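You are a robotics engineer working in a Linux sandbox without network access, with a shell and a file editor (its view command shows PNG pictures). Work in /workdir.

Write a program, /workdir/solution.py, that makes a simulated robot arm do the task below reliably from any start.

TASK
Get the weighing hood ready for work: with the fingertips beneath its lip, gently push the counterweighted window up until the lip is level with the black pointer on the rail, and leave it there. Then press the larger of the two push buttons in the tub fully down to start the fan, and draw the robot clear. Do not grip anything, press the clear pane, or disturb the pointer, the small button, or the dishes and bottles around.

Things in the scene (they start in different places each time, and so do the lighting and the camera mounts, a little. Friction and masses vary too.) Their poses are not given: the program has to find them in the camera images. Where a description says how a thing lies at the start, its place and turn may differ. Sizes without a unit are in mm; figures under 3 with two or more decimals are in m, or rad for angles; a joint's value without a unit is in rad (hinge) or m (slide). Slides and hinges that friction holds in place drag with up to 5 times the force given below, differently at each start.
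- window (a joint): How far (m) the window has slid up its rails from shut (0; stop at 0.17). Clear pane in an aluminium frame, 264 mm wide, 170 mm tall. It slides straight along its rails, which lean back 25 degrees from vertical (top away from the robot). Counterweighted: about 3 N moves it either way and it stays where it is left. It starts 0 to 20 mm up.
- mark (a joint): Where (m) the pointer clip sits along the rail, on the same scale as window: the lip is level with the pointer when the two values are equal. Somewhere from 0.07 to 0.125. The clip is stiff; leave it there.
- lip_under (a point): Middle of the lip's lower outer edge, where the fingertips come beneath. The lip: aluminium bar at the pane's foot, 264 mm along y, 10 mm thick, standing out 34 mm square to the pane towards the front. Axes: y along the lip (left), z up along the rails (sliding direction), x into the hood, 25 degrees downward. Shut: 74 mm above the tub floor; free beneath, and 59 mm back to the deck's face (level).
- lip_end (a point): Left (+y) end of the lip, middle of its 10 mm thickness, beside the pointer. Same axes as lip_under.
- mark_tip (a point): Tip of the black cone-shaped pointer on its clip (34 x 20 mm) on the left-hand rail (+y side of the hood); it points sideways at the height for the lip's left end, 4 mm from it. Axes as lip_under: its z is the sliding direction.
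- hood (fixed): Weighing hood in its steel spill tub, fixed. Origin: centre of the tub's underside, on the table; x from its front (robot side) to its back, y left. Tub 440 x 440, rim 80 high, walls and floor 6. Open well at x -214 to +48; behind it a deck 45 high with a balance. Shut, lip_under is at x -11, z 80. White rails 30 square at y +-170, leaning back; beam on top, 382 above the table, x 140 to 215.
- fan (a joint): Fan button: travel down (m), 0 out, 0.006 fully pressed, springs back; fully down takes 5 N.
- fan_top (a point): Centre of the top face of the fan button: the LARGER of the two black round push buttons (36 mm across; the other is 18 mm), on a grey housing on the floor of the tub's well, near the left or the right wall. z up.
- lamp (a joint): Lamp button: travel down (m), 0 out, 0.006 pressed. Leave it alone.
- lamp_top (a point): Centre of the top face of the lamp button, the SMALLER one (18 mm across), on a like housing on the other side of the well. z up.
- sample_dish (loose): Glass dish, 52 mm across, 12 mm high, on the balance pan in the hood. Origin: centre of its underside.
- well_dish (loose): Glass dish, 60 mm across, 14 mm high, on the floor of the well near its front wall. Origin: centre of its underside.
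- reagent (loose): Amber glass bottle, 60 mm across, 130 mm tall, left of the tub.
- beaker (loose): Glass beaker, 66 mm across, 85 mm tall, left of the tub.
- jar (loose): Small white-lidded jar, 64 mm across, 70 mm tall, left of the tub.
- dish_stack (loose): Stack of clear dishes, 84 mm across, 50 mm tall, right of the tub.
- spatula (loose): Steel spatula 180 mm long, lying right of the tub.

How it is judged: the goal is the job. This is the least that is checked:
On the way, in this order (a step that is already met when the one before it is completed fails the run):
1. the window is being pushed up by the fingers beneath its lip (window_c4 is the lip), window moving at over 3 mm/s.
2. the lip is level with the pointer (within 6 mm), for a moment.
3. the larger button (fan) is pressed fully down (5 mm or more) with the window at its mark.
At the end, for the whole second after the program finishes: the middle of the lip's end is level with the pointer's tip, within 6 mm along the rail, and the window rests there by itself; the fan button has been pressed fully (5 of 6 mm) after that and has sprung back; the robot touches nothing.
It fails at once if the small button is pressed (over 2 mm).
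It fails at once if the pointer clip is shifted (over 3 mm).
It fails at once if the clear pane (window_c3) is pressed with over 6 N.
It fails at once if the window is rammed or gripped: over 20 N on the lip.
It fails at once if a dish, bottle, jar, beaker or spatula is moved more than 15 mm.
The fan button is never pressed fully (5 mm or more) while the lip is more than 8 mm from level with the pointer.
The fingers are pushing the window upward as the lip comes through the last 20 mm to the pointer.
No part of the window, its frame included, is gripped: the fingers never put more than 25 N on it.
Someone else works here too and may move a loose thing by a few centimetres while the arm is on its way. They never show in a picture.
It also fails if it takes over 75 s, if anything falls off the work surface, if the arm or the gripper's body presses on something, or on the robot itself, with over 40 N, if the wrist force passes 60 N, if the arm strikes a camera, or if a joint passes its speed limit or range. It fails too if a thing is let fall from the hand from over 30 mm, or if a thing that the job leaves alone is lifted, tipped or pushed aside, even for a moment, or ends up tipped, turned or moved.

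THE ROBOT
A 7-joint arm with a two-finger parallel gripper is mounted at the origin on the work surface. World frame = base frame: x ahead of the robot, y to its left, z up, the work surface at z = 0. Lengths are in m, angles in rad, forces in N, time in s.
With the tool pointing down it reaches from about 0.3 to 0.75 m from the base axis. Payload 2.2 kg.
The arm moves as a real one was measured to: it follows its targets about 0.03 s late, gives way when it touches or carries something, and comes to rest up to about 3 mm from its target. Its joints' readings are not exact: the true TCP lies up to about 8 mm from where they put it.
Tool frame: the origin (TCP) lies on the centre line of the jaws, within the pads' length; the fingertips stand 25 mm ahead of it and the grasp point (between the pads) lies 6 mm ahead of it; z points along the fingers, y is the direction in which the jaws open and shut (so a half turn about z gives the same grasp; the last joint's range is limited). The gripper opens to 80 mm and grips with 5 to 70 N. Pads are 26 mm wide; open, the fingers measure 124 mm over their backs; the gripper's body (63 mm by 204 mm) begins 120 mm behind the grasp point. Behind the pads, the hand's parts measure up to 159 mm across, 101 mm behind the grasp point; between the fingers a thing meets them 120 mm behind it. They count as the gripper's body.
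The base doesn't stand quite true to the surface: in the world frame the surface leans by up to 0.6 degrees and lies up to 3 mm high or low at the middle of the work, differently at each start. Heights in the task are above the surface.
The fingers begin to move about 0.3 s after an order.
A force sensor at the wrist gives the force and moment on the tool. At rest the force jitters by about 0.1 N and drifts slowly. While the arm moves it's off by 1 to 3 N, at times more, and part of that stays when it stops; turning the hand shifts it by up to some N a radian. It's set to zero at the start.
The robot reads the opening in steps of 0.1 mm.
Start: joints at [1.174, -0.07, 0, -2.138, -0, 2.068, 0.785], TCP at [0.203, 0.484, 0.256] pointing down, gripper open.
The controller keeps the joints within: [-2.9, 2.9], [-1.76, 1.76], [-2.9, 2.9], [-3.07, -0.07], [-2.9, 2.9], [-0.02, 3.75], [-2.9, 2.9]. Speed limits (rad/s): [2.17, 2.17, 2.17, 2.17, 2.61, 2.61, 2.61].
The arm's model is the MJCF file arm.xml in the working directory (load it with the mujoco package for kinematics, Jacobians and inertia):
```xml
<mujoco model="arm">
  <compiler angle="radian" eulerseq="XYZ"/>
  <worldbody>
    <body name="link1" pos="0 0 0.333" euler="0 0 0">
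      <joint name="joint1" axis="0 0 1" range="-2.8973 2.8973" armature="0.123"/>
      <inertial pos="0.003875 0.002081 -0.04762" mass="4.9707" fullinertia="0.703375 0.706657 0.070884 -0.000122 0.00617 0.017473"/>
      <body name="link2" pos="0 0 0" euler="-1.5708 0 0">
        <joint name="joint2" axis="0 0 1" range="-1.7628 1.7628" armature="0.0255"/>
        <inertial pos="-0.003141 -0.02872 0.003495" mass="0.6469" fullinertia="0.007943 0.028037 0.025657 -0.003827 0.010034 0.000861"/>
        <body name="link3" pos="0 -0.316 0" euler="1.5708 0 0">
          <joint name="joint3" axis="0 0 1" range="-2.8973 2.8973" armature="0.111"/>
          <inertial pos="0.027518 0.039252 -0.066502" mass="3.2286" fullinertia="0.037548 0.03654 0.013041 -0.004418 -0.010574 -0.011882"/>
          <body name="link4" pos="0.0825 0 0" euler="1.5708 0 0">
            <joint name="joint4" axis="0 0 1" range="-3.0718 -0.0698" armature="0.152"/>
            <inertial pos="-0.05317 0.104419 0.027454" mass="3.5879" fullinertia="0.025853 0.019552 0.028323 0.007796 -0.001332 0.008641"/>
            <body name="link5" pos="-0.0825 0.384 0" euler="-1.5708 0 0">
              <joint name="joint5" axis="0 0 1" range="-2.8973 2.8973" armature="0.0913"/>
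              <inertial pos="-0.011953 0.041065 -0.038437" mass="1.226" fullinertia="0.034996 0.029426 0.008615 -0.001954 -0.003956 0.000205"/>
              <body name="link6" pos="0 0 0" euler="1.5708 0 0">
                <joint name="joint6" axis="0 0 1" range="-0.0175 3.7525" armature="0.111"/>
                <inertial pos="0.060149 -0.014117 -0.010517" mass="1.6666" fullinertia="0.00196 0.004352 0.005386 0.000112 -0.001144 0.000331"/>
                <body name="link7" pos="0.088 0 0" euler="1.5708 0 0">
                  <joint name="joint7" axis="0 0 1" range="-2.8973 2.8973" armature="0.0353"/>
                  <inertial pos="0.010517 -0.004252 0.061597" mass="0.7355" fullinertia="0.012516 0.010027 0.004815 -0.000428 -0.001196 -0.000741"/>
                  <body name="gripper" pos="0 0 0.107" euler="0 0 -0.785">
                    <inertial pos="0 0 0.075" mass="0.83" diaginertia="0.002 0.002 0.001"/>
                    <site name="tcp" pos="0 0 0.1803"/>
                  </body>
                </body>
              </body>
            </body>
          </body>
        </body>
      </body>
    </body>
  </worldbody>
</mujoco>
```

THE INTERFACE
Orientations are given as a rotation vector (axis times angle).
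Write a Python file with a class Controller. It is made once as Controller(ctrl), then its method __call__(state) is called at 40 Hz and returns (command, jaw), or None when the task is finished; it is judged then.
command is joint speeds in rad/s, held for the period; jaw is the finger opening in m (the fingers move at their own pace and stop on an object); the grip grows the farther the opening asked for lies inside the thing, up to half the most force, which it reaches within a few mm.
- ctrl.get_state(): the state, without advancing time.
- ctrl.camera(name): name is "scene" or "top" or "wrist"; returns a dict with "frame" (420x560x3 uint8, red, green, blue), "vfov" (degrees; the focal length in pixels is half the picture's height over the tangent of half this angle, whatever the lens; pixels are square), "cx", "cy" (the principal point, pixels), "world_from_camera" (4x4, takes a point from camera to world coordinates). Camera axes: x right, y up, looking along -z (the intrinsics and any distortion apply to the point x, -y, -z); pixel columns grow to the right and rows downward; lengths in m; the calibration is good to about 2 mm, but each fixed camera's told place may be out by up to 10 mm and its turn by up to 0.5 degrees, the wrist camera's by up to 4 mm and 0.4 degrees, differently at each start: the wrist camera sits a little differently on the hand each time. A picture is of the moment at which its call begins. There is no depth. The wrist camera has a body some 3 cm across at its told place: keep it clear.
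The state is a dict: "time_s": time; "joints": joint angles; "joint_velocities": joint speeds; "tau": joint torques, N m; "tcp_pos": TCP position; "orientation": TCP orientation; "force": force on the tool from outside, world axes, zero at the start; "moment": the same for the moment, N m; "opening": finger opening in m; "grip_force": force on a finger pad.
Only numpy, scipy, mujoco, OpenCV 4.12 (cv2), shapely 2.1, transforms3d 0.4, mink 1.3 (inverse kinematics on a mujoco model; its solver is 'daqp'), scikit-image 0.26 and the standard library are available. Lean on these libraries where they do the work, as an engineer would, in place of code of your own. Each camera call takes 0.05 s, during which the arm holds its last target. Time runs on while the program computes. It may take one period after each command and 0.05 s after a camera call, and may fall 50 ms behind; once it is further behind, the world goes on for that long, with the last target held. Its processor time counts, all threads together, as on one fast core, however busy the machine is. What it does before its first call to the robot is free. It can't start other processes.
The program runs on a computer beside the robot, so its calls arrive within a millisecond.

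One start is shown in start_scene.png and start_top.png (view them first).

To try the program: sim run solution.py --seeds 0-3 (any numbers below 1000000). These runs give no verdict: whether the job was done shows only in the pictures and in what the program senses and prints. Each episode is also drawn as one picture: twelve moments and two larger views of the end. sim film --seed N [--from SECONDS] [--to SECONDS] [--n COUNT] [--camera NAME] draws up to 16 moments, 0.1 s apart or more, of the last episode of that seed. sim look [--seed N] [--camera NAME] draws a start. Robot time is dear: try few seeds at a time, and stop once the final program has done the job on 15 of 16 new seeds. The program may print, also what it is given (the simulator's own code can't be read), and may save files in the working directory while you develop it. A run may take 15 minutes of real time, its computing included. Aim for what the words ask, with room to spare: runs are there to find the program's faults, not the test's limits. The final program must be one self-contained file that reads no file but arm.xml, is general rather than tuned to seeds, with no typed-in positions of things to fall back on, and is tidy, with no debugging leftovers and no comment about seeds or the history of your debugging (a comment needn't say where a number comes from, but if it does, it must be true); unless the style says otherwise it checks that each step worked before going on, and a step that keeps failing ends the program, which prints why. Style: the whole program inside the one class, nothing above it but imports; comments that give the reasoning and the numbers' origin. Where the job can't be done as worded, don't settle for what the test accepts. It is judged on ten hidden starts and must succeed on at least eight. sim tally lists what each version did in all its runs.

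View /workdir/start_scene.png

View /workdir/start_top.png

```bash
cd /workdir; ls -la; sim --help; sim run --help; sim look --help; sim film --help; nproc; python -V
```

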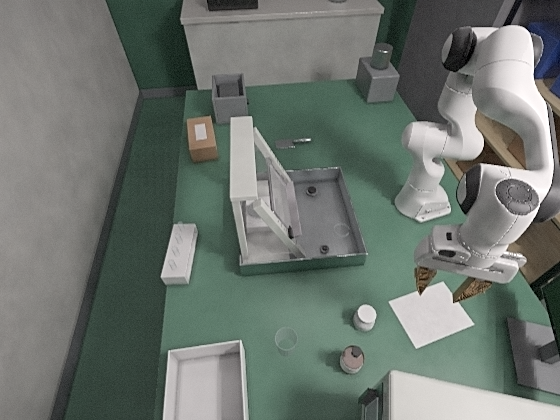

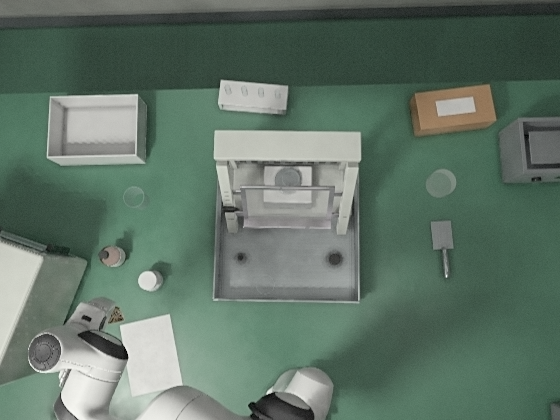

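```text
total 656
drwxr-xr-x  3 agent agent   4096 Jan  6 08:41 .
drwxr-xr-x 23 root  root    4096 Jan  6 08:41 ..
-rw-r--r--  1 agent agent   2538 Jan  1  1970 arm.xml
drwxr-xr-x  2 agent agent   4096 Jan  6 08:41 pics
-rw-r--r--  1 agent agent 344685 Jan  1  1970 start_scene.png
-rw-r--r--  1 agent agent 306199 Jan  1  1970 start_top.png
usage: sim [-h] {run,look,film,tally} ...

positional arguments:
  {run,look,film,tally}

options:
  -h, --help            show this help message and exit
usage: sim run [-h] [--seeds SEEDS] [--film] program

positional arguments:
  program

options:
  -h, --help     show this help message and exit
  --seeds SEEDS
  --film
usage: sim look [-h] [--seed SEED] [--camera CAMERA]

options:
  -h, --help       show this help message and exit
  --seed SEED
  --camera CAMERA
usage: sim film [-h] [--seed SEED] [--from START] [--to STOP] [--n N]
                [--camera CAMERA]

options:
  -h, --help       show this help message and exit
  --seed SEED
  --from START
  --to STOP
  --n N
  --camera CAMERA
4
Python 3.13.15
```

```bash
cd /workdir; for s in 0 1 2 3; do sim look --seed $s --camera top; done; sim look --seed 0 --camera wrist; sim look --seed 0; ls -la pics; sim tally
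```

```text
picture: /workdir/pics/look_1.png
picture: /workdir/pics/look_2.png
picture: /workdir/pics/look_3.png
picture: /workdir/pics/look_4.png
picture: /workdir/pics/look_5.png
picture: /workdir/pics/look_6.png
total 1856
drwxr-xr-x 2 agent agent   4096 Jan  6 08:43 .
drwxr-xr-x 3 agent agent   4096 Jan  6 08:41 ..
-rw-r--r-- 1 agent agent 314623 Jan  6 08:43 look_1.png
-rw-r--r-- 1 agent agent 310621 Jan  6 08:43 look_2.png
-rw-r--r-- 1 agent agent 314378 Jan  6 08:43 look_3.png
-rw-r--r-- 1 agent agent 305968 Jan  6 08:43 look_4.png
-rw-r--r-- 1 agent agent 298844 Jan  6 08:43 look_5.png
-rw-r--r-- 1 agent agent 340537 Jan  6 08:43 look_6.png
no runs yet
```

```bash
cd /workdir; python -c "
import cv2,numpy as np
I=[cv2.imread(f'pics/look_{i}.png') for i in range(1,7)]
cv2.imwrite('m.png',np.vstack([np.hstack(I[:3]),np.hstack(I[3:])]))
a=cv2.imread('start_top.png')[110:320,190:390];b=cv2.imread('start_scene.png')[100:310,200:400]
cv2.imwrite('m2.png',cv2.resize(np.hstack([a,b]),None,fx=4,fy=4,interpolation=cv2.INTER_CUBIC))
"
```

View /workdir/m.png

View /workdir/m2.png

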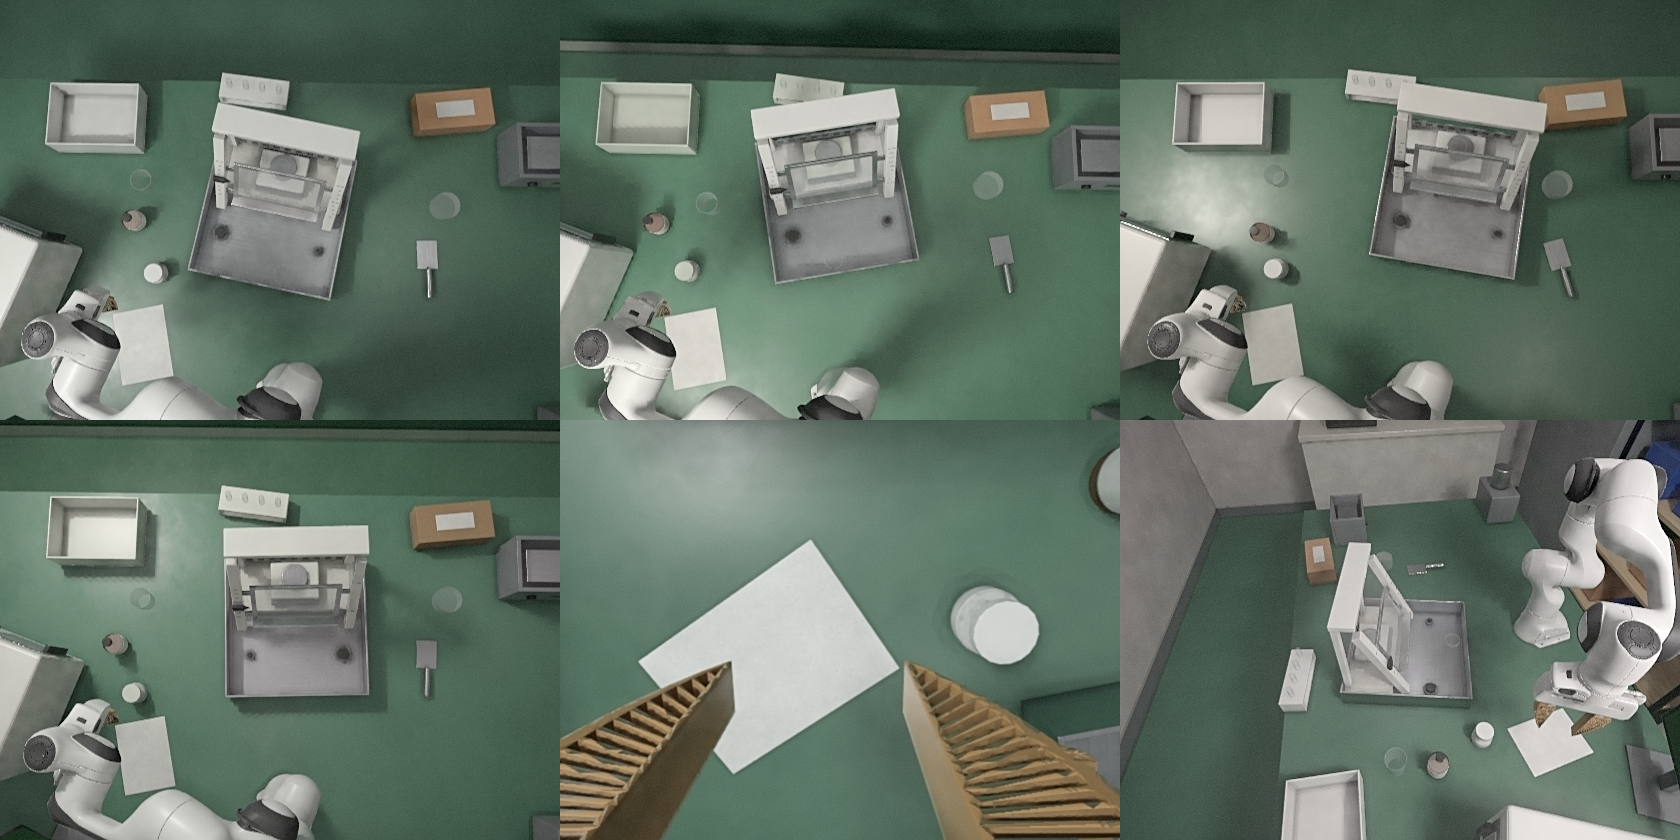

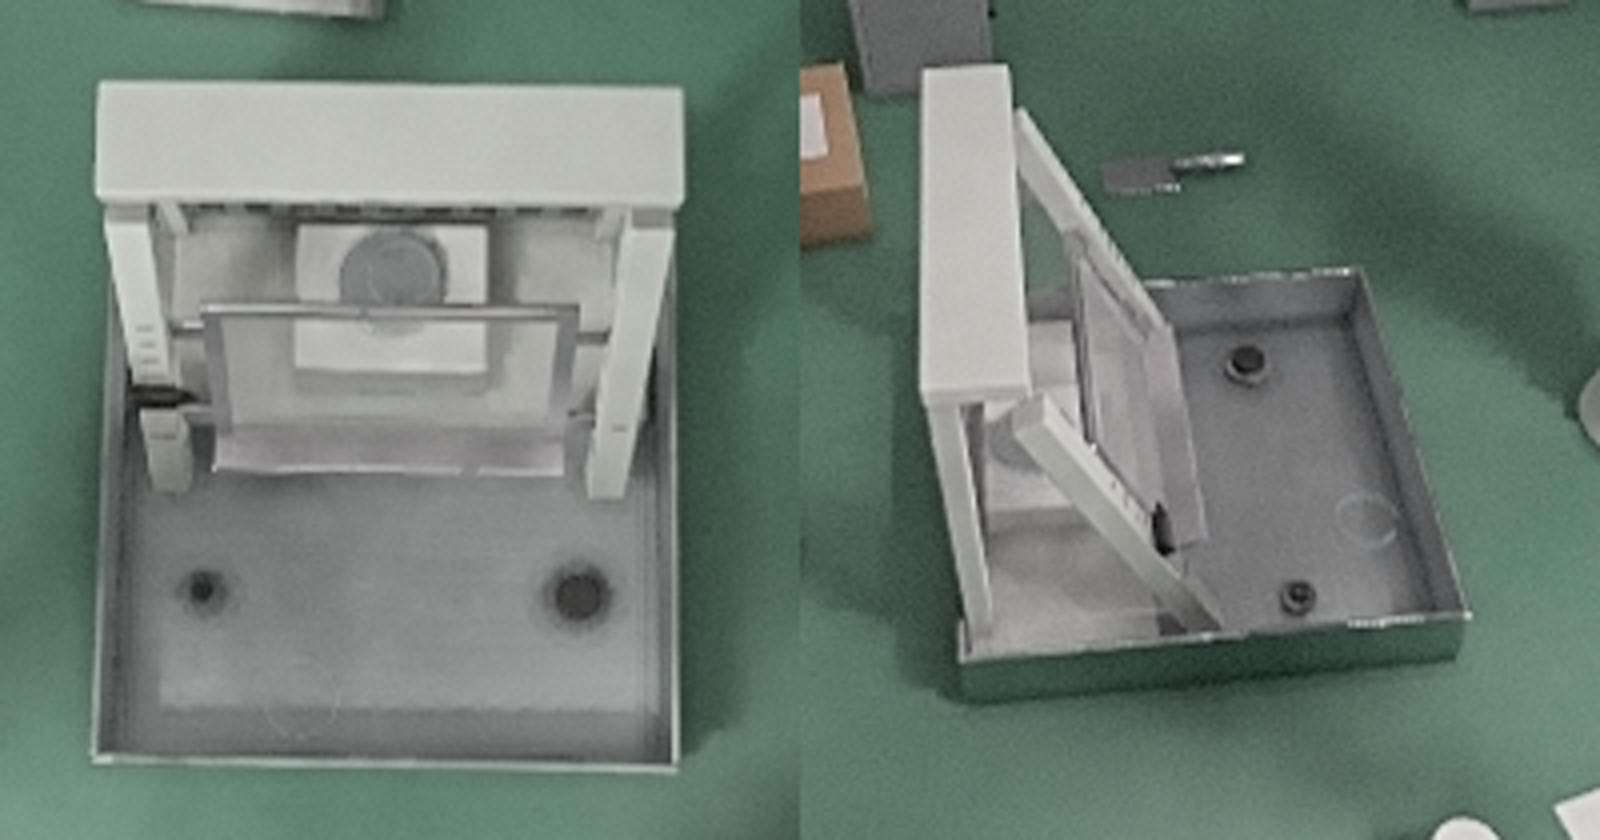

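```bash
cd /workdir; mkdir -p dev data; cat > dev/p0.py <<'E'
import numpy as np, pickle, time
from scipy.spatial.transform import Rotation as R
class Controller:
    def __init__(s,c):
        s.c=c
    def __call__(s,st):
        np.set_printoptions(precision=4,suppress=True)
        print(st)
        T=np.eye(4);T[:3,:3]=R.from_rotvec(st['orientation']).as_matrix();T[:3,3]=st['tcp_pos']
        print(T)
        d={}
        for n in('scene','top','wrist'):
            k=s.c.camera(n);d[n]=k
            print(n,{a:b for a,b in k.items() if a!='frame'})
        print(np.linalg.inv(T)@k['world_from_camera'])
        pickle.dump(d,open('data/p0_%d.pkl'%(time.time()*1000),'wb'))
        return None
E
sim run dev/p0.py --seeds 0-1; ls data
```

```text
seed 0: ran (1.45 s)
  peaks (forces smoothed over 0.04 s; joint_speed as a share of its limit): {'wrist_N': 0.02, 'joint_speed': 0.0}
  printed:
    {'time_s': 0.0, 'joints': array([ 1.174 , -0.0712,  0.    , -2.1403, -0.    ,  2.0677,  0.785 ]), 'joint_velocities': array([-0.0009, -0.0003, -0.0005,  0.001 ,  0.0009,  0.0013,  0.    ]), 'tau': array([ -0.1213, -27.9811,  -0.1174,  23.4536,   0.5515,   2.6711,
            -0.0189]), 'tcp_pos': array([0.2026, 0.4834, 0.2556]), 'orientation': array([ 2.6151,  1.7396, -0.0018]), 'force': array([0., 0., 0.]), 'moment': array([-0.0014, -0.0009, -0.0021]), 'grip_force': 0.0, 'opening': 0.080476}
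    [[ 0.3865  0.9223 -0.0005  0.2026]
     [ 0.9223 -0.3865 -0.0013  0.4834]
     [-0.0014  0.     -1.      0.2556]
     [ 0.      0.      0.      1.    ]]
    scene {'vfov': 66.23720995742944, 'cx': 285.3855395320118, 'cy': 207.93161795715466, 'world_from_camera': array([[-0.9892, -0.1097,  0.0968,  0.6415],
           [ 0.146 , -0.7786,  0.6103,  0.7392],
           [ 0.0084,  0.6178,  0.7863,  1.0598],
           [ 0.    ,  0.    ,  0.    ,  1.    ]])}
    top {'vfov': 45.48380066404589, 'cx': 283.55248612499736, 'cy': 207.08390070851905, 'world_from_camera': array([[ 0.0082,  0.99  , -0.1407,  0.3297],
           [-1.    ,  0.0073, -0.0063,  0.007 ],
           [-0.0052,  0.1407,  0.99  ,  1.6112],
           [ 0.    ,  0.    ,  0.    ,  1.    ]])}
    wrist {'vfov': 53.57289518997564, 'cx': 284.5545088556301, 'cy': 207.51754280556008, 'world_from_camera': array([[ 0.9222,  0.3747,  0.0958,  0.2445],
           [-0.3868,  0.8936,  0.2277,  0.5457],
           [-0.0003, -0.2471,  0.969 ,  0.4159],
           [ 0.    ,  0.    ,  0.    ,  1.    ]])}
    [[-0.0004  0.9693  0.2458  0.0735]
     [ 1.      0.0003  0.0004  0.0146]
     [ 0.0003  0.2458 -0.9693 -0.1604]
     [ 0.      0.      0.      1.    ]]
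seed 1: ran (1.45 s)
  peaks (forces smoothed over 0.04 s; joint_speed as a share of its limit): {'wrist_N': 0.04, 'joint_speed': 0.0}
  printed:
    {'time_s': 0.0, 'joints': array([ 1.174 , -0.0712,  0.    , -2.1403, -0.    ,  2.0677,  0.785 ]), 'joint_velocities': array([-0.0008, -0.0006,  0.001 ,  0.0006,  0.0004,  0.0007,  0.0004]), 'tau': array([ -0.264 , -27.6858,  -0.2473,  23.5812,   0.6038,   2.7129,
            -0.0197]), 'tcp_pos': array([0.2026, 0.4834, 0.2556]), 'orientation': array([ 2.6151,  1.7396, -0.0018]), 'force': array([0., 0., 0.]), 'moment': array([ 0.0021, -0.0047,  0.0014]), 'grip_force': 0.0, 'opening': 0.080476}
    [[ 0.3865  0.9223 -0.0005  0.2026]
     [ 0.9223 -0.3865 -0.0013  0.4834]
     [-0.0014  0.     -1.      0.2556]
     [ 0.      0.      0.      1.    ]]
    scene {'vfov': 66.23720995742944, 'cx': 285.3855395320118, 'cy': 207.93161795715466, 'world_from_camera': array([[-0.9939, -0.0902,  0.0636,  0.6359],
           [ 0.1101, -0.7724,  0.6255,  0.7676],
           [-0.0073,  0.6287,  0.7776,  1.0484],
           [ 0.    ,  0.    ,  0.    ,  1.    ]])}
    top {'vfov': 45.48380066404589, 'cx': 283.55248612499736, 'cy': 207.08390070851905, 'world_from_camera': array([[ 0.0145,  0.9905, -0.1371,  0.337 ],
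           [-0.9997,  0.0168,  0.0154,  0.039 ],
           [ 0.0175,  0.1368,  0.9904,  1.5889],
           [ 0.    ,  0.    ,  0.    ,  1.    ]])}
    wrist {'vfov': 53.57289518997564, 'cx': 284.5545088556301, 'cy': 207.51754280556008, 'world_from_camera': array([[ 0.9222,  0.3747,  0.0958,  0.2445],
           [-0.3868,  0.8936,  0.2277,  0.5457],
           [-0.0003, -0.2471,  0.969 ,  0.4159],
           [ 0.    ,  0.    ,  0.    ,  1.    ]])}
    [[-0.0004  0.9693  0.2458  0.0735]
     [ 1.      0.0003  0.0004  0.0146]
     [ 0.0003  0.2458 -0.9693 -0.1604]
     [ 0.      0.      0.      1.    ]]
2 run
p0_1799225067700.pkl
p0_1799225068274.pkl
```

```bash
cd /workdir; cat > dev/a.py <<'E'
import pickle,glob,numpy as np,cv2
np.set_printoptions(precision=4,suppress=True)
def ray(k,u,v,z):
    f=210/np.tan(np.radians(k['vfov'])/2);T=k['world_from_camera']
    d=T[:3,:3]@np.array([(u-k['cx'])/f,-(v-k['cy'])/f,-1]);return T[:3,3]+d*(z-T[2,3])/d[2]
D=[pickle.load(open(f,'rb')) for f in sorted(glob.glob('data/p0*'))]
for d,pts in zip(D,[[(189,269,.08),(331,298,.08),(216,107,.382),(360,130,.382),(222,232,.03),(319,251,.03)],[(216,283,.08),(358,260,.08),(192,110,.382),(336,90,.382),(233,235,.03),(327,220,.03)]]):
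    P=[ray(d['top'],*p) for p in pts];print(np.array(P));print(np.linalg.norm(P[0]-P[1]),np.linalg.norm(P[2]-P[3]))
    y=(P[0]-P[1]);y/=np.linalg.norm(y);x=np.cross(y,[0,0,1]);o=(P[0]+P[1])/2+.22*x;print('o',o,np.degrees(np.arctan2(x[1],x[0])));print([((p-o)@x,(p-o)@y) for p in P])
E
python dev/a.py
```

```text
[[ 0.3553  0.3023  0.08  ]
 [ 0.2722 -0.1283  0.08  ]
 [ 0.7612  0.1893  0.382 ]
 [ 0.703  -0.1771  0.382 ]
 [ 0.4733  0.2113  0.03  ]
 [ 0.4157 -0.0957  0.03  ]]
0.4385085678663594 0.3710541327445937
o [0.5298 0.0453 0.08  ] -10.927046547313742
[(np.float64(-0.21999999999999997), np.float64(0.2192542839331797)), (np.float64(-0.21999999999999997), np.float64(-0.2192542839331797)), (np.float64(0.19992876282856376), np.float64(0.1852698287818133)), (np.float64(0.2122345699400829), np.float64(-0.18558019014521418)), (np.float64(-0.08691523519244049), np.float64(0.15232206345398355)), (np.float64(-0.08529633042568117), np.float64(-0.16006504782810163))]
[[ 0.3147  0.213   0.08  ]
 [ 0.3891 -0.2104  0.08  ]
 [ 0.7443  0.2519  0.382 ]
 [ 0.8039 -0.1075  0.382 ]
 [ 0.4624  0.1709  0.03  ]
 [ 0.5142 -0.122   0.03  ]]
0.42995667452551295 0.3642508434962765
o [0.5686 0.0394 0.08  ] 9.963672992700076
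[(np.float64(-0.21999999999999997), np.float64(0.2149783372627565)), (np.float64(-0.21999999999999995), np.float64(-0.21497833726275647)), (np.float64(0.20978318814411395), np.float64(0.17890670963366997)), (np.float64(0.2063198203042947), np.float64(-0.18532766830305775)), (np.float64(-0.08185397964216558), np.float64(0.1479083145175201)), (np.float64(-0.08152036984142257), np.float64(-0.1495013610517719))]
```

```bash
cd /workdir; cat > dev/ik.py <<'E'
import numpy as np,mujoco
from scipy.optimize import least_squares
from scipy.spatial.transform import Rotation as R
np.set_printoptions(precision=2,suppress=True,linewidth=150)
m=mujoco.MjModel.from_xml_path('arm.xml');d=mujoco.MjData(m)
def fk(q):
    d.qpos[:]=q;mujoco.mj_kinematics(m,d);return d.site_xpos[0].copy(),d.site_xmat[0].reshape(3,3).copy()
def ori(th,yaw):
    th=np.radians(th);z=np.array([np.cos(th),0,-np.sin(th)]);x=np.array([np.sin(th),0,np.cos(th)])
    return R.from_euler('z',yaw,degrees=True).as_matrix()@np.c_[x,np.cross(z,x),z]
def ik(p,Rm,q0):
    def f(q):
        a,b=fk(q);return np.r_[a-p,.3*R.from_matrix(b@Rm.T).as_rotvec(),1e-3*(q-q0)]
    r=least_squares(f,q0,bounds=(m.jnt_range[:,0]+.05,m.jnt_range[:,1]-.05));return r.x,np.linalg.norm(r.fun[:6])
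if __name__=='__main__':
  for x in(.50,.55,.6):
    for th in (25,35,40,45,50,55):
      for yaw in (0,12):
        Rm=ori(th,yaw);p=np.array([x,0,.055])-.025*Rm[:,2]-[.03,0,0]
        q,e=ik(p,Rm,np.array([0,0,0,-2.7,0,3.2,.785]));fk(q)
        print(x,th,yaw,q,round(e,4),d.xpos[4],d.xpos[5])
E
python dev/ik.py
```

```text
0.5 25 0 [ 0.78 -1.71 -2.51 -3.02 -0.32  3.7  -1.27] 0.0994 [-0.18 -0.25  0.22] [ 0.14 -0.03  0.17]
0.5 25 12 [ 0.92 -1.64 -2.24 -3.01 -0.    3.7  -1.32] 0.0575 [-0.14 -0.29  0.26] [ 0.17 -0.05  0.2 ]
0.5 35 0 [ 0.   -0.01 -0.   -3.02  0.    3.7   0.78] 0.0932 [ 0.08 -0.    0.65] [0.21 0.   0.28]
0.5 35 12 [-1.84  0.94  1.25 -3.01 -0.    3.7  -0.43] 0.0622 [ 0.   -0.28  0.5 ] [ 0.2  -0.05  0.25]
0.5 40 0 [ 0.    0.02 -0.   -3.01 -0.    3.7   0.79] 0.0697 [0.09 0.   0.65] [ 0.21 -0.    0.28]
0.5 40 12 [-1.7   0.65  1.32 -3.   -0.    3.7  -0.08] 0.0502 [ 0.05 -0.22  0.57] [ 0.21 -0.04  0.26]
0.5 45 0 [ 0.    0.05 -0.   -3.   -0.    3.7   0.79] 0.0462 [0.1  0.   0.64] [ 0.21 -0.    0.27]
0.5 45 12 [-1.56  0.46  1.3  -3.   -0.    3.7   0.14] 0.033 [ 0.08 -0.16  0.61] [ 0.21 -0.03  0.26]
0.5 50 0 [-0.    0.08  0.   -2.99  0.    3.7   0.78] 0.0227 [0.11 0.   0.64] [0.22 0.   0.26]
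0.5 50 12 [-1.4   0.34  1.22 -2.99 -0.    3.7   0.28] 0.0133 [ 0.1  -0.12  0.62] [ 0.22 -0.02  0.26]
0.5 55 0 [-0.    0.1  -0.   -2.98  0.    3.69  0.78] 0.0 [0.11 0.   0.64] [0.22 0.   0.26]
0.5 55 12 [-0.21  0.12 -0.05 -2.94 -0.53  3.68  0.86] 0.0 [ 0.12 -0.03  0.64] [ 0.23 -0.06  0.26]
0.55 25 0 [-2.12  1.71  0.89 -2.88 -0.15  3.7  -1.13] 0.1131 [-0.11 -0.29  0.24] [ 0.2  -0.06  0.17]
0.55 25 12 [-1.98  1.61  1.03 -2.86 -0.    3.7  -1.11] 0.0649 [-0.06 -0.32  0.28] [ 0.23 -0.06  0.2 ]
0.55 35 0 [ 0.    0.13 -0.   -2.86  0.    3.7   0.79] 0.0857 [0.12 0.   0.64] [0.26 0.   0.27]
0.55 35 12 [-1.6   0.85  1.2  -2.86 -0.    3.7  -0.25] 0.0595 [ 0.07 -0.26  0.52] [ 0.25 -0.05  0.24]
0.55 40 0 [ 0.    0.15 -0.   -2.86 -0.    3.7   0.79] 0.0616 [0.13 0.   0.63] [0.26 0.   0.26]
0.55 40 12 [-1.43  0.61  1.17 -2.86 -0.    3.7   0.03] 0.0443 [ 0.1  -0.19  0.57] [ 0.26 -0.03  0.25]
0.55 45 0 [ 0.    0.17 -0.   -2.85  0.    3.7   0.78] 0.0375 [0.14 0.   0.63] [0.26 0.   0.26]
0.55 45 12 [-1.26  0.46  1.08 -2.85 -0.    3.7   0.2 ] 0.0254 [ 0.12 -0.14  0.6 ] [ 0.26 -0.02  0.25]
0.55 50 0 [ 0.    0.19 -0.   -2.85 -0.    3.7   0.79] 0.0134 [0.14 0.   0.63] [ 0.26 -0.    0.25]
0.55 50 12 [-1.06  0.37  0.93 -2.85 -0.01  3.7   0.32] 0.0046 [ 0.14 -0.11  0.61] [ 0.26 -0.02  0.25]
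0.55 55 0 [ 0.    0.17 -0.   -2.83  0.    3.62  0.78] 0.0 [0.14 0.   0.63] [0.27 0.   0.26]
0.55 55 12 [-0.28  0.2   0.05 -2.79 -0.55  3.61  0.91] 0.0 [ 0.14 -0.03  0.63] [ 0.28 -0.06  0.26]
0.6 25 0 [ 0.    0.24 -0.   -2.71 -0.    3.7   0.79] 0.1246 [0.15 0.   0.62] [0.31 0.   0.26]
0.6 25 12 [-1.76  1.53  1.12 -2.71 -0.    3.7  -0.92] 0.0666 [ 0.01 -0.33  0.31] [ 0.28 -0.06  0.19]
0.6 35 0 [ 0.    0.26 -0.   -2.71 -0.    3.7   0.79] 0.0757 [0.16 0.   0.62] [ 0.31 -0.    0.25]
0.6 35 12 [-1.38  0.8   1.11 -2.71 -0.    3.7  -0.12] 0.0528 [ 0.12 -0.23  0.53] [ 0.3  -0.04  0.23]
0.6 40 0 [ 0.    0.27 -0.   -2.71 -0.    3.7   0.79] 0.0513 [0.16 0.   0.61] [ 0.31 -0.    0.25]
0.6 40 12 [-1.19  0.61  1.01 -2.71 -0.    3.7   0.1 ] 0.0356 [ 0.14 -0.18  0.57] [ 0.3  -0.03  0.24]
0.6 45 0 [-0.    0.29  0.   -2.71  0.    3.7   0.78] 0.0269 [ 0.17 -0.    0.61] [0.31 0.   0.24]
0.6 45 12 [-1.01  0.49  0.88 -2.71 -0.    3.7   0.25] 0.0156 [ 0.16 -0.13  0.59] [ 0.3  -0.02  0.24]
0.6 50 0 [ 0.    0.3  -0.   -2.71 -0.    3.7   0.79] 0.0025 [0.17 0.   0.61] [ 0.3  -0.    0.24]
0.6 50 12 [-0.28  0.33  0.08 -2.67 -0.47  3.7   0.85] 0.0 [ 0.17 -0.04  0.61] [ 0.31 -0.06  0.24]
0.6 55 0 [ 0.    0.25 -0.   -2.68  0.    3.54  0.78] 0.0 [0.16 0.   0.62] [0.32 0.   0.26]
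0.6 55 12 [-0.39  0.28  0.2  -2.64 -0.52  3.52  0.9 ] 0.0 [ 0.16 -0.05  0.61] [ 0.33 -0.06  0.26]
```

```bash
cd /workdir; cat > dev/top.py <<'E'
import pickle,glob,numpy as np,cv2,time
from scipy.optimize import minimize
from scipy.ndimage import map_coordinates
def project(k,P):
    f=210/np.tan(np.radians(k['vfov'])/2);T=k['world_from_camera']
    c=(P-T[:3,3])@T[:3,:3]
    return np.stack([k['cx']-f*c[...,0]/c[...,2],k['cy']+f*c[...,1]/c[...,2]],-1)
def seg(a,b,n): return np.linspace(a,b,n)
def locate(k):
    im=k['frame'].astype(np.float32)
    im=cv2.GaussianBlur(im,(0,0),1)
    green=np.clip((im[...,1]-im[...,0])/(im[...,1]+10)/0.2,0,1)
    # (points, outward direction)
    E=[(seg([-.22,-.21,.08],[-.22,.21,.08],16),[-1,0,0]),(seg([-.21,.22,.08],[.1,.22,.08],12),[0,1,0]),(seg([-.21,-.22,.08],[.1,-.22,.08],12),[0,-1,0]),(seg([.215,-.18,.382],[.215,.18,.382],12),[1,0,0])]
    P=np.vstack([e[0] for e in E]);N=np.vstack([np.tile(e[1],(len(e[0]),1)) for e in E])
    def score(xy,yaw,w):
        c,s=np.cos(yaw),np.sin(yaw);Rz=np.array([[c,-s,0],[s,c,0],[0,0,1]])
        o=np.c_[xy,np.zeros(len(xy))][:,None]
        r=0
        for sg in(1,-1):
            uv=project(k,(P+sg*w*N)@Rz.T+o).astype(np.float32)
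            r=r+sg*cv2.remap(green,uv,None,cv2.INTER_LINEAR).mean(1)
        return r
    g=np.mgrid[.35:.8:.015,-.25:.25:.015].reshape(2,-1).T
    best=max(((s.max(),*g[s.argmax()],y) for y in np.radians(np.arange(-30,31,3)) for s in [score(g,y,.015)]))
    x=np.array(best[1:])
    for w in(.008,.004):
        r=minimize(lambda x:-score(x[None,:2],x[2],w)[0],x,method='Nelder-Mead',options=dict(initial_simplex=x+np.vstack([np.zeros(3),np.diag([w,w,4*w])]),xatol=2e-4,fatol=1e-3));x=r.x
    return x,-r.fun
if __name__=='__main__':
  for f in sorted(glob.glob('data/p0*')):
    d=pickle.load(open(f,'rb'));t=time.time();print(locate(d['top']),time.time()-t)
E
python dev/top.py
cat > dev/base.py <<'E'
import numpy as np,mujoco,pickle,time,cv2
from scipy.optimize import least_squares
from scipy.spatial.transform import Rotation as R
class Base:
    def __init__(s,c):
        s.c=c;s.m=mujoco.MjModel.from_xml_path('arm.xml');s.d=mujoco.MjData(s.m);s.g=s.run();s.jaw=.08;s.log=[];s.pics=[]
    def __call__(s,st):
        s.st=st;s.log.append(st)
        v=next(s.g,None)
        if v is None:
            pickle.dump(dict(log=s.log,pics=s.pics),open('data/%s_%d.pkl'%(s.name,time.time()),'wb'));return None
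        return v,s.jaw
    def fk(s,q):
        s.d.qpos[:]=q;mujoco.mj_kinematics(s.m,s.d);return s.d.site_xpos[0].copy(),s.d.site_xmat[0].reshape(3,3).copy()
    def ik(s,p,Rm,q0):
        def f(q):
            a,b=s.fk(q);return np.r_[a-p,.3*R.from_matrix(b@Rm.T).as_rotvec(),1e-3*(q-q0)]
        r=least_squares(f,q0,bounds=(s.m.jnt_range[:,0]+.04,s.m.jnt_range[:,1]-.04));return r.x
    def goj(s,q1,sp=.9):
        q0=s.st['joints'].copy();T=max(.6,1.5*abs(q1-q0).max()/sp);n=int(T*40)
        b=lambda t:(lambda u:u*u*(3-2*u))(np.clip(t,0,1))
        for i in range(n+16):
            yield (q1-q0)*(b((i+1)/n)-b(i/n))*40+4*(q0+(q1-q0)*b((i-1)/n)-s.st['joints'])
        for i in range(4): yield np.zeros(7)
    def snap(s,tag,names=('wrist',)):
        for n in names:
            k=s.c.camera(n);k.update(tag=tag,name=n,st=s.c.get_state());s.pics.append(k)
E
cat > dev/p1.py <<'E'
import sys;sys.path.insert(0,'/workdir/dev')
from base import *
from top import locate
class Controller(Base):
    name='p1'
    def run(s):
        s.snap('start',('top','scene','wrist'))
        h,sc=locate(s.pics[0]);print(h,sc)
        H=R.from_euler('z',h[2]).as_matrix();o=np.r_[h[:2],0]
        s.jaw=0
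        def pose(tip,th,psi=0):
            th=np.radians(th);z=np.array([np.cos(th),0,-np.sin(th)]);x=np.array([np.sin(th),0,np.cos(th)])
            Rm=H@np.c_[x,np.cross(z,x),z]@R.from_euler('x',psi,degrees=True).as_matrix()
            return o+H@np.array(tip)-.025*Rm[:,2],Rm
        q=s.st['joints'].copy();p,Rm=s.fk(q)
        yield from s.goj(s.ik(p+[0.05,-.05,.12],Rm,q))
        for tip,th,psi in [([-.13,0,.3],80,0),([-.1,0,.25],55,0),([-.1,.06,.2],45,0),([-.07,.1,.17],50,0),([-.08,0,.14],55,0),([-.03,0,.17],55,15),([-.1,.15,.14],90,0),([-.1,-.15,.14],90,0)]:
            q=s.ik(*pose(tip,th,psi),np.array([0,0,0,-2.4,0,2.8,.785]))
            yield from s.goj(q);s.snap(str((tip,th,psi)),('wrist','scene'));print(q.round(2),(s.st['joints']-q).round(4),s.st['force'].round(2),s.st['opening'])
E
sim run dev/p1.py --seeds 0
```

```text
(array([ 0.52549898,  0.04758226, -0.19562048]), np.float64(0.4544868469238281)) 0.1459486484527588
(array([0.5667229 , 0.04060202, 0.17959385]), np.float64(0.4738999903202057)) 0.13256478309631348
seed 0: ran (17.45 s, 0.1 s of it while the program computed)
  peaks (forces smoothed over 0.04 s; joint_speed as a share of its limit): {'wrist_N': 4.21, 'joint_speed': 0.45}
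  printed:
    [ 0.52555966  0.04731894 -0.19598555] 0.4552273750305176
    [ 0.04 -0.65  0.16 -2.53  0.04  2.05  1.14] [-0.0033 -0.0025  0.0034 -0.0024  0.0023  0.0028 -0.0013] [ 1.68 -2.25  0.16] 0.000496
    [-0.03 -0.84  0.36 -2.97 -0.01  2.71  1.27] [-0.0012 -0.0021  0.0021 -0.0015  0.0008  0.0012  0.0007] [ 1.59 -2.24  1.28] 0.000496
    [-0.22 -0.72  0.7  -3.03 -0.46  3.09  1.93] [-0.0046  0.0007  0.0017  0.0002 -0.0056  0.0039  0.0045] [ 1.21 -1.81  1.74] 0.000496
    [-0.53 -0.57  1.13 -2.87  0.1   3.11  1.54] [-0.0016  0.001   0.0022  0.0005  0.0049  0.0011 -0.0048] [ 1.35 -2.04  1.53] 0.000496
    [-0.39 -0.48  0.67 -3.03 -0.18  3.2   1.47] [ 0.0024  0.0018 -0.003  -0.0005 -0.0029  0.0019  0.001 ] [ 1.61 -2.26  1.45] 0.000496
    [ 0.46 -0.35 -0.41 -2.95  0.06  3.27  0.87] [ 0.0045  0.0007 -0.0039  0.0006  0.0016  0.0008 -0.0035] [ 1.65 -1.85  1.47] 0.000496
    [ 0.21 -0.02  0.22 -2.33  0.01  2.31  1.42] [-0.0039  0.0018  0.0037  0.0026 -0.0014 -0.0026  0.0016] [ 1.8  -2.24 -0.04] 0.000496
    [-0.12 -0.3  -0.08 -2.64 -0.03  2.34  0.81] [ 0.0015 -0.0003  0.0002 -0.0015  0.0006  0.0036  0.0008] [ 1.76 -2.08  0.03] 0.000496
seed 0 drawn, picture: /workdir/pics/film_3_0.png
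1 run
```

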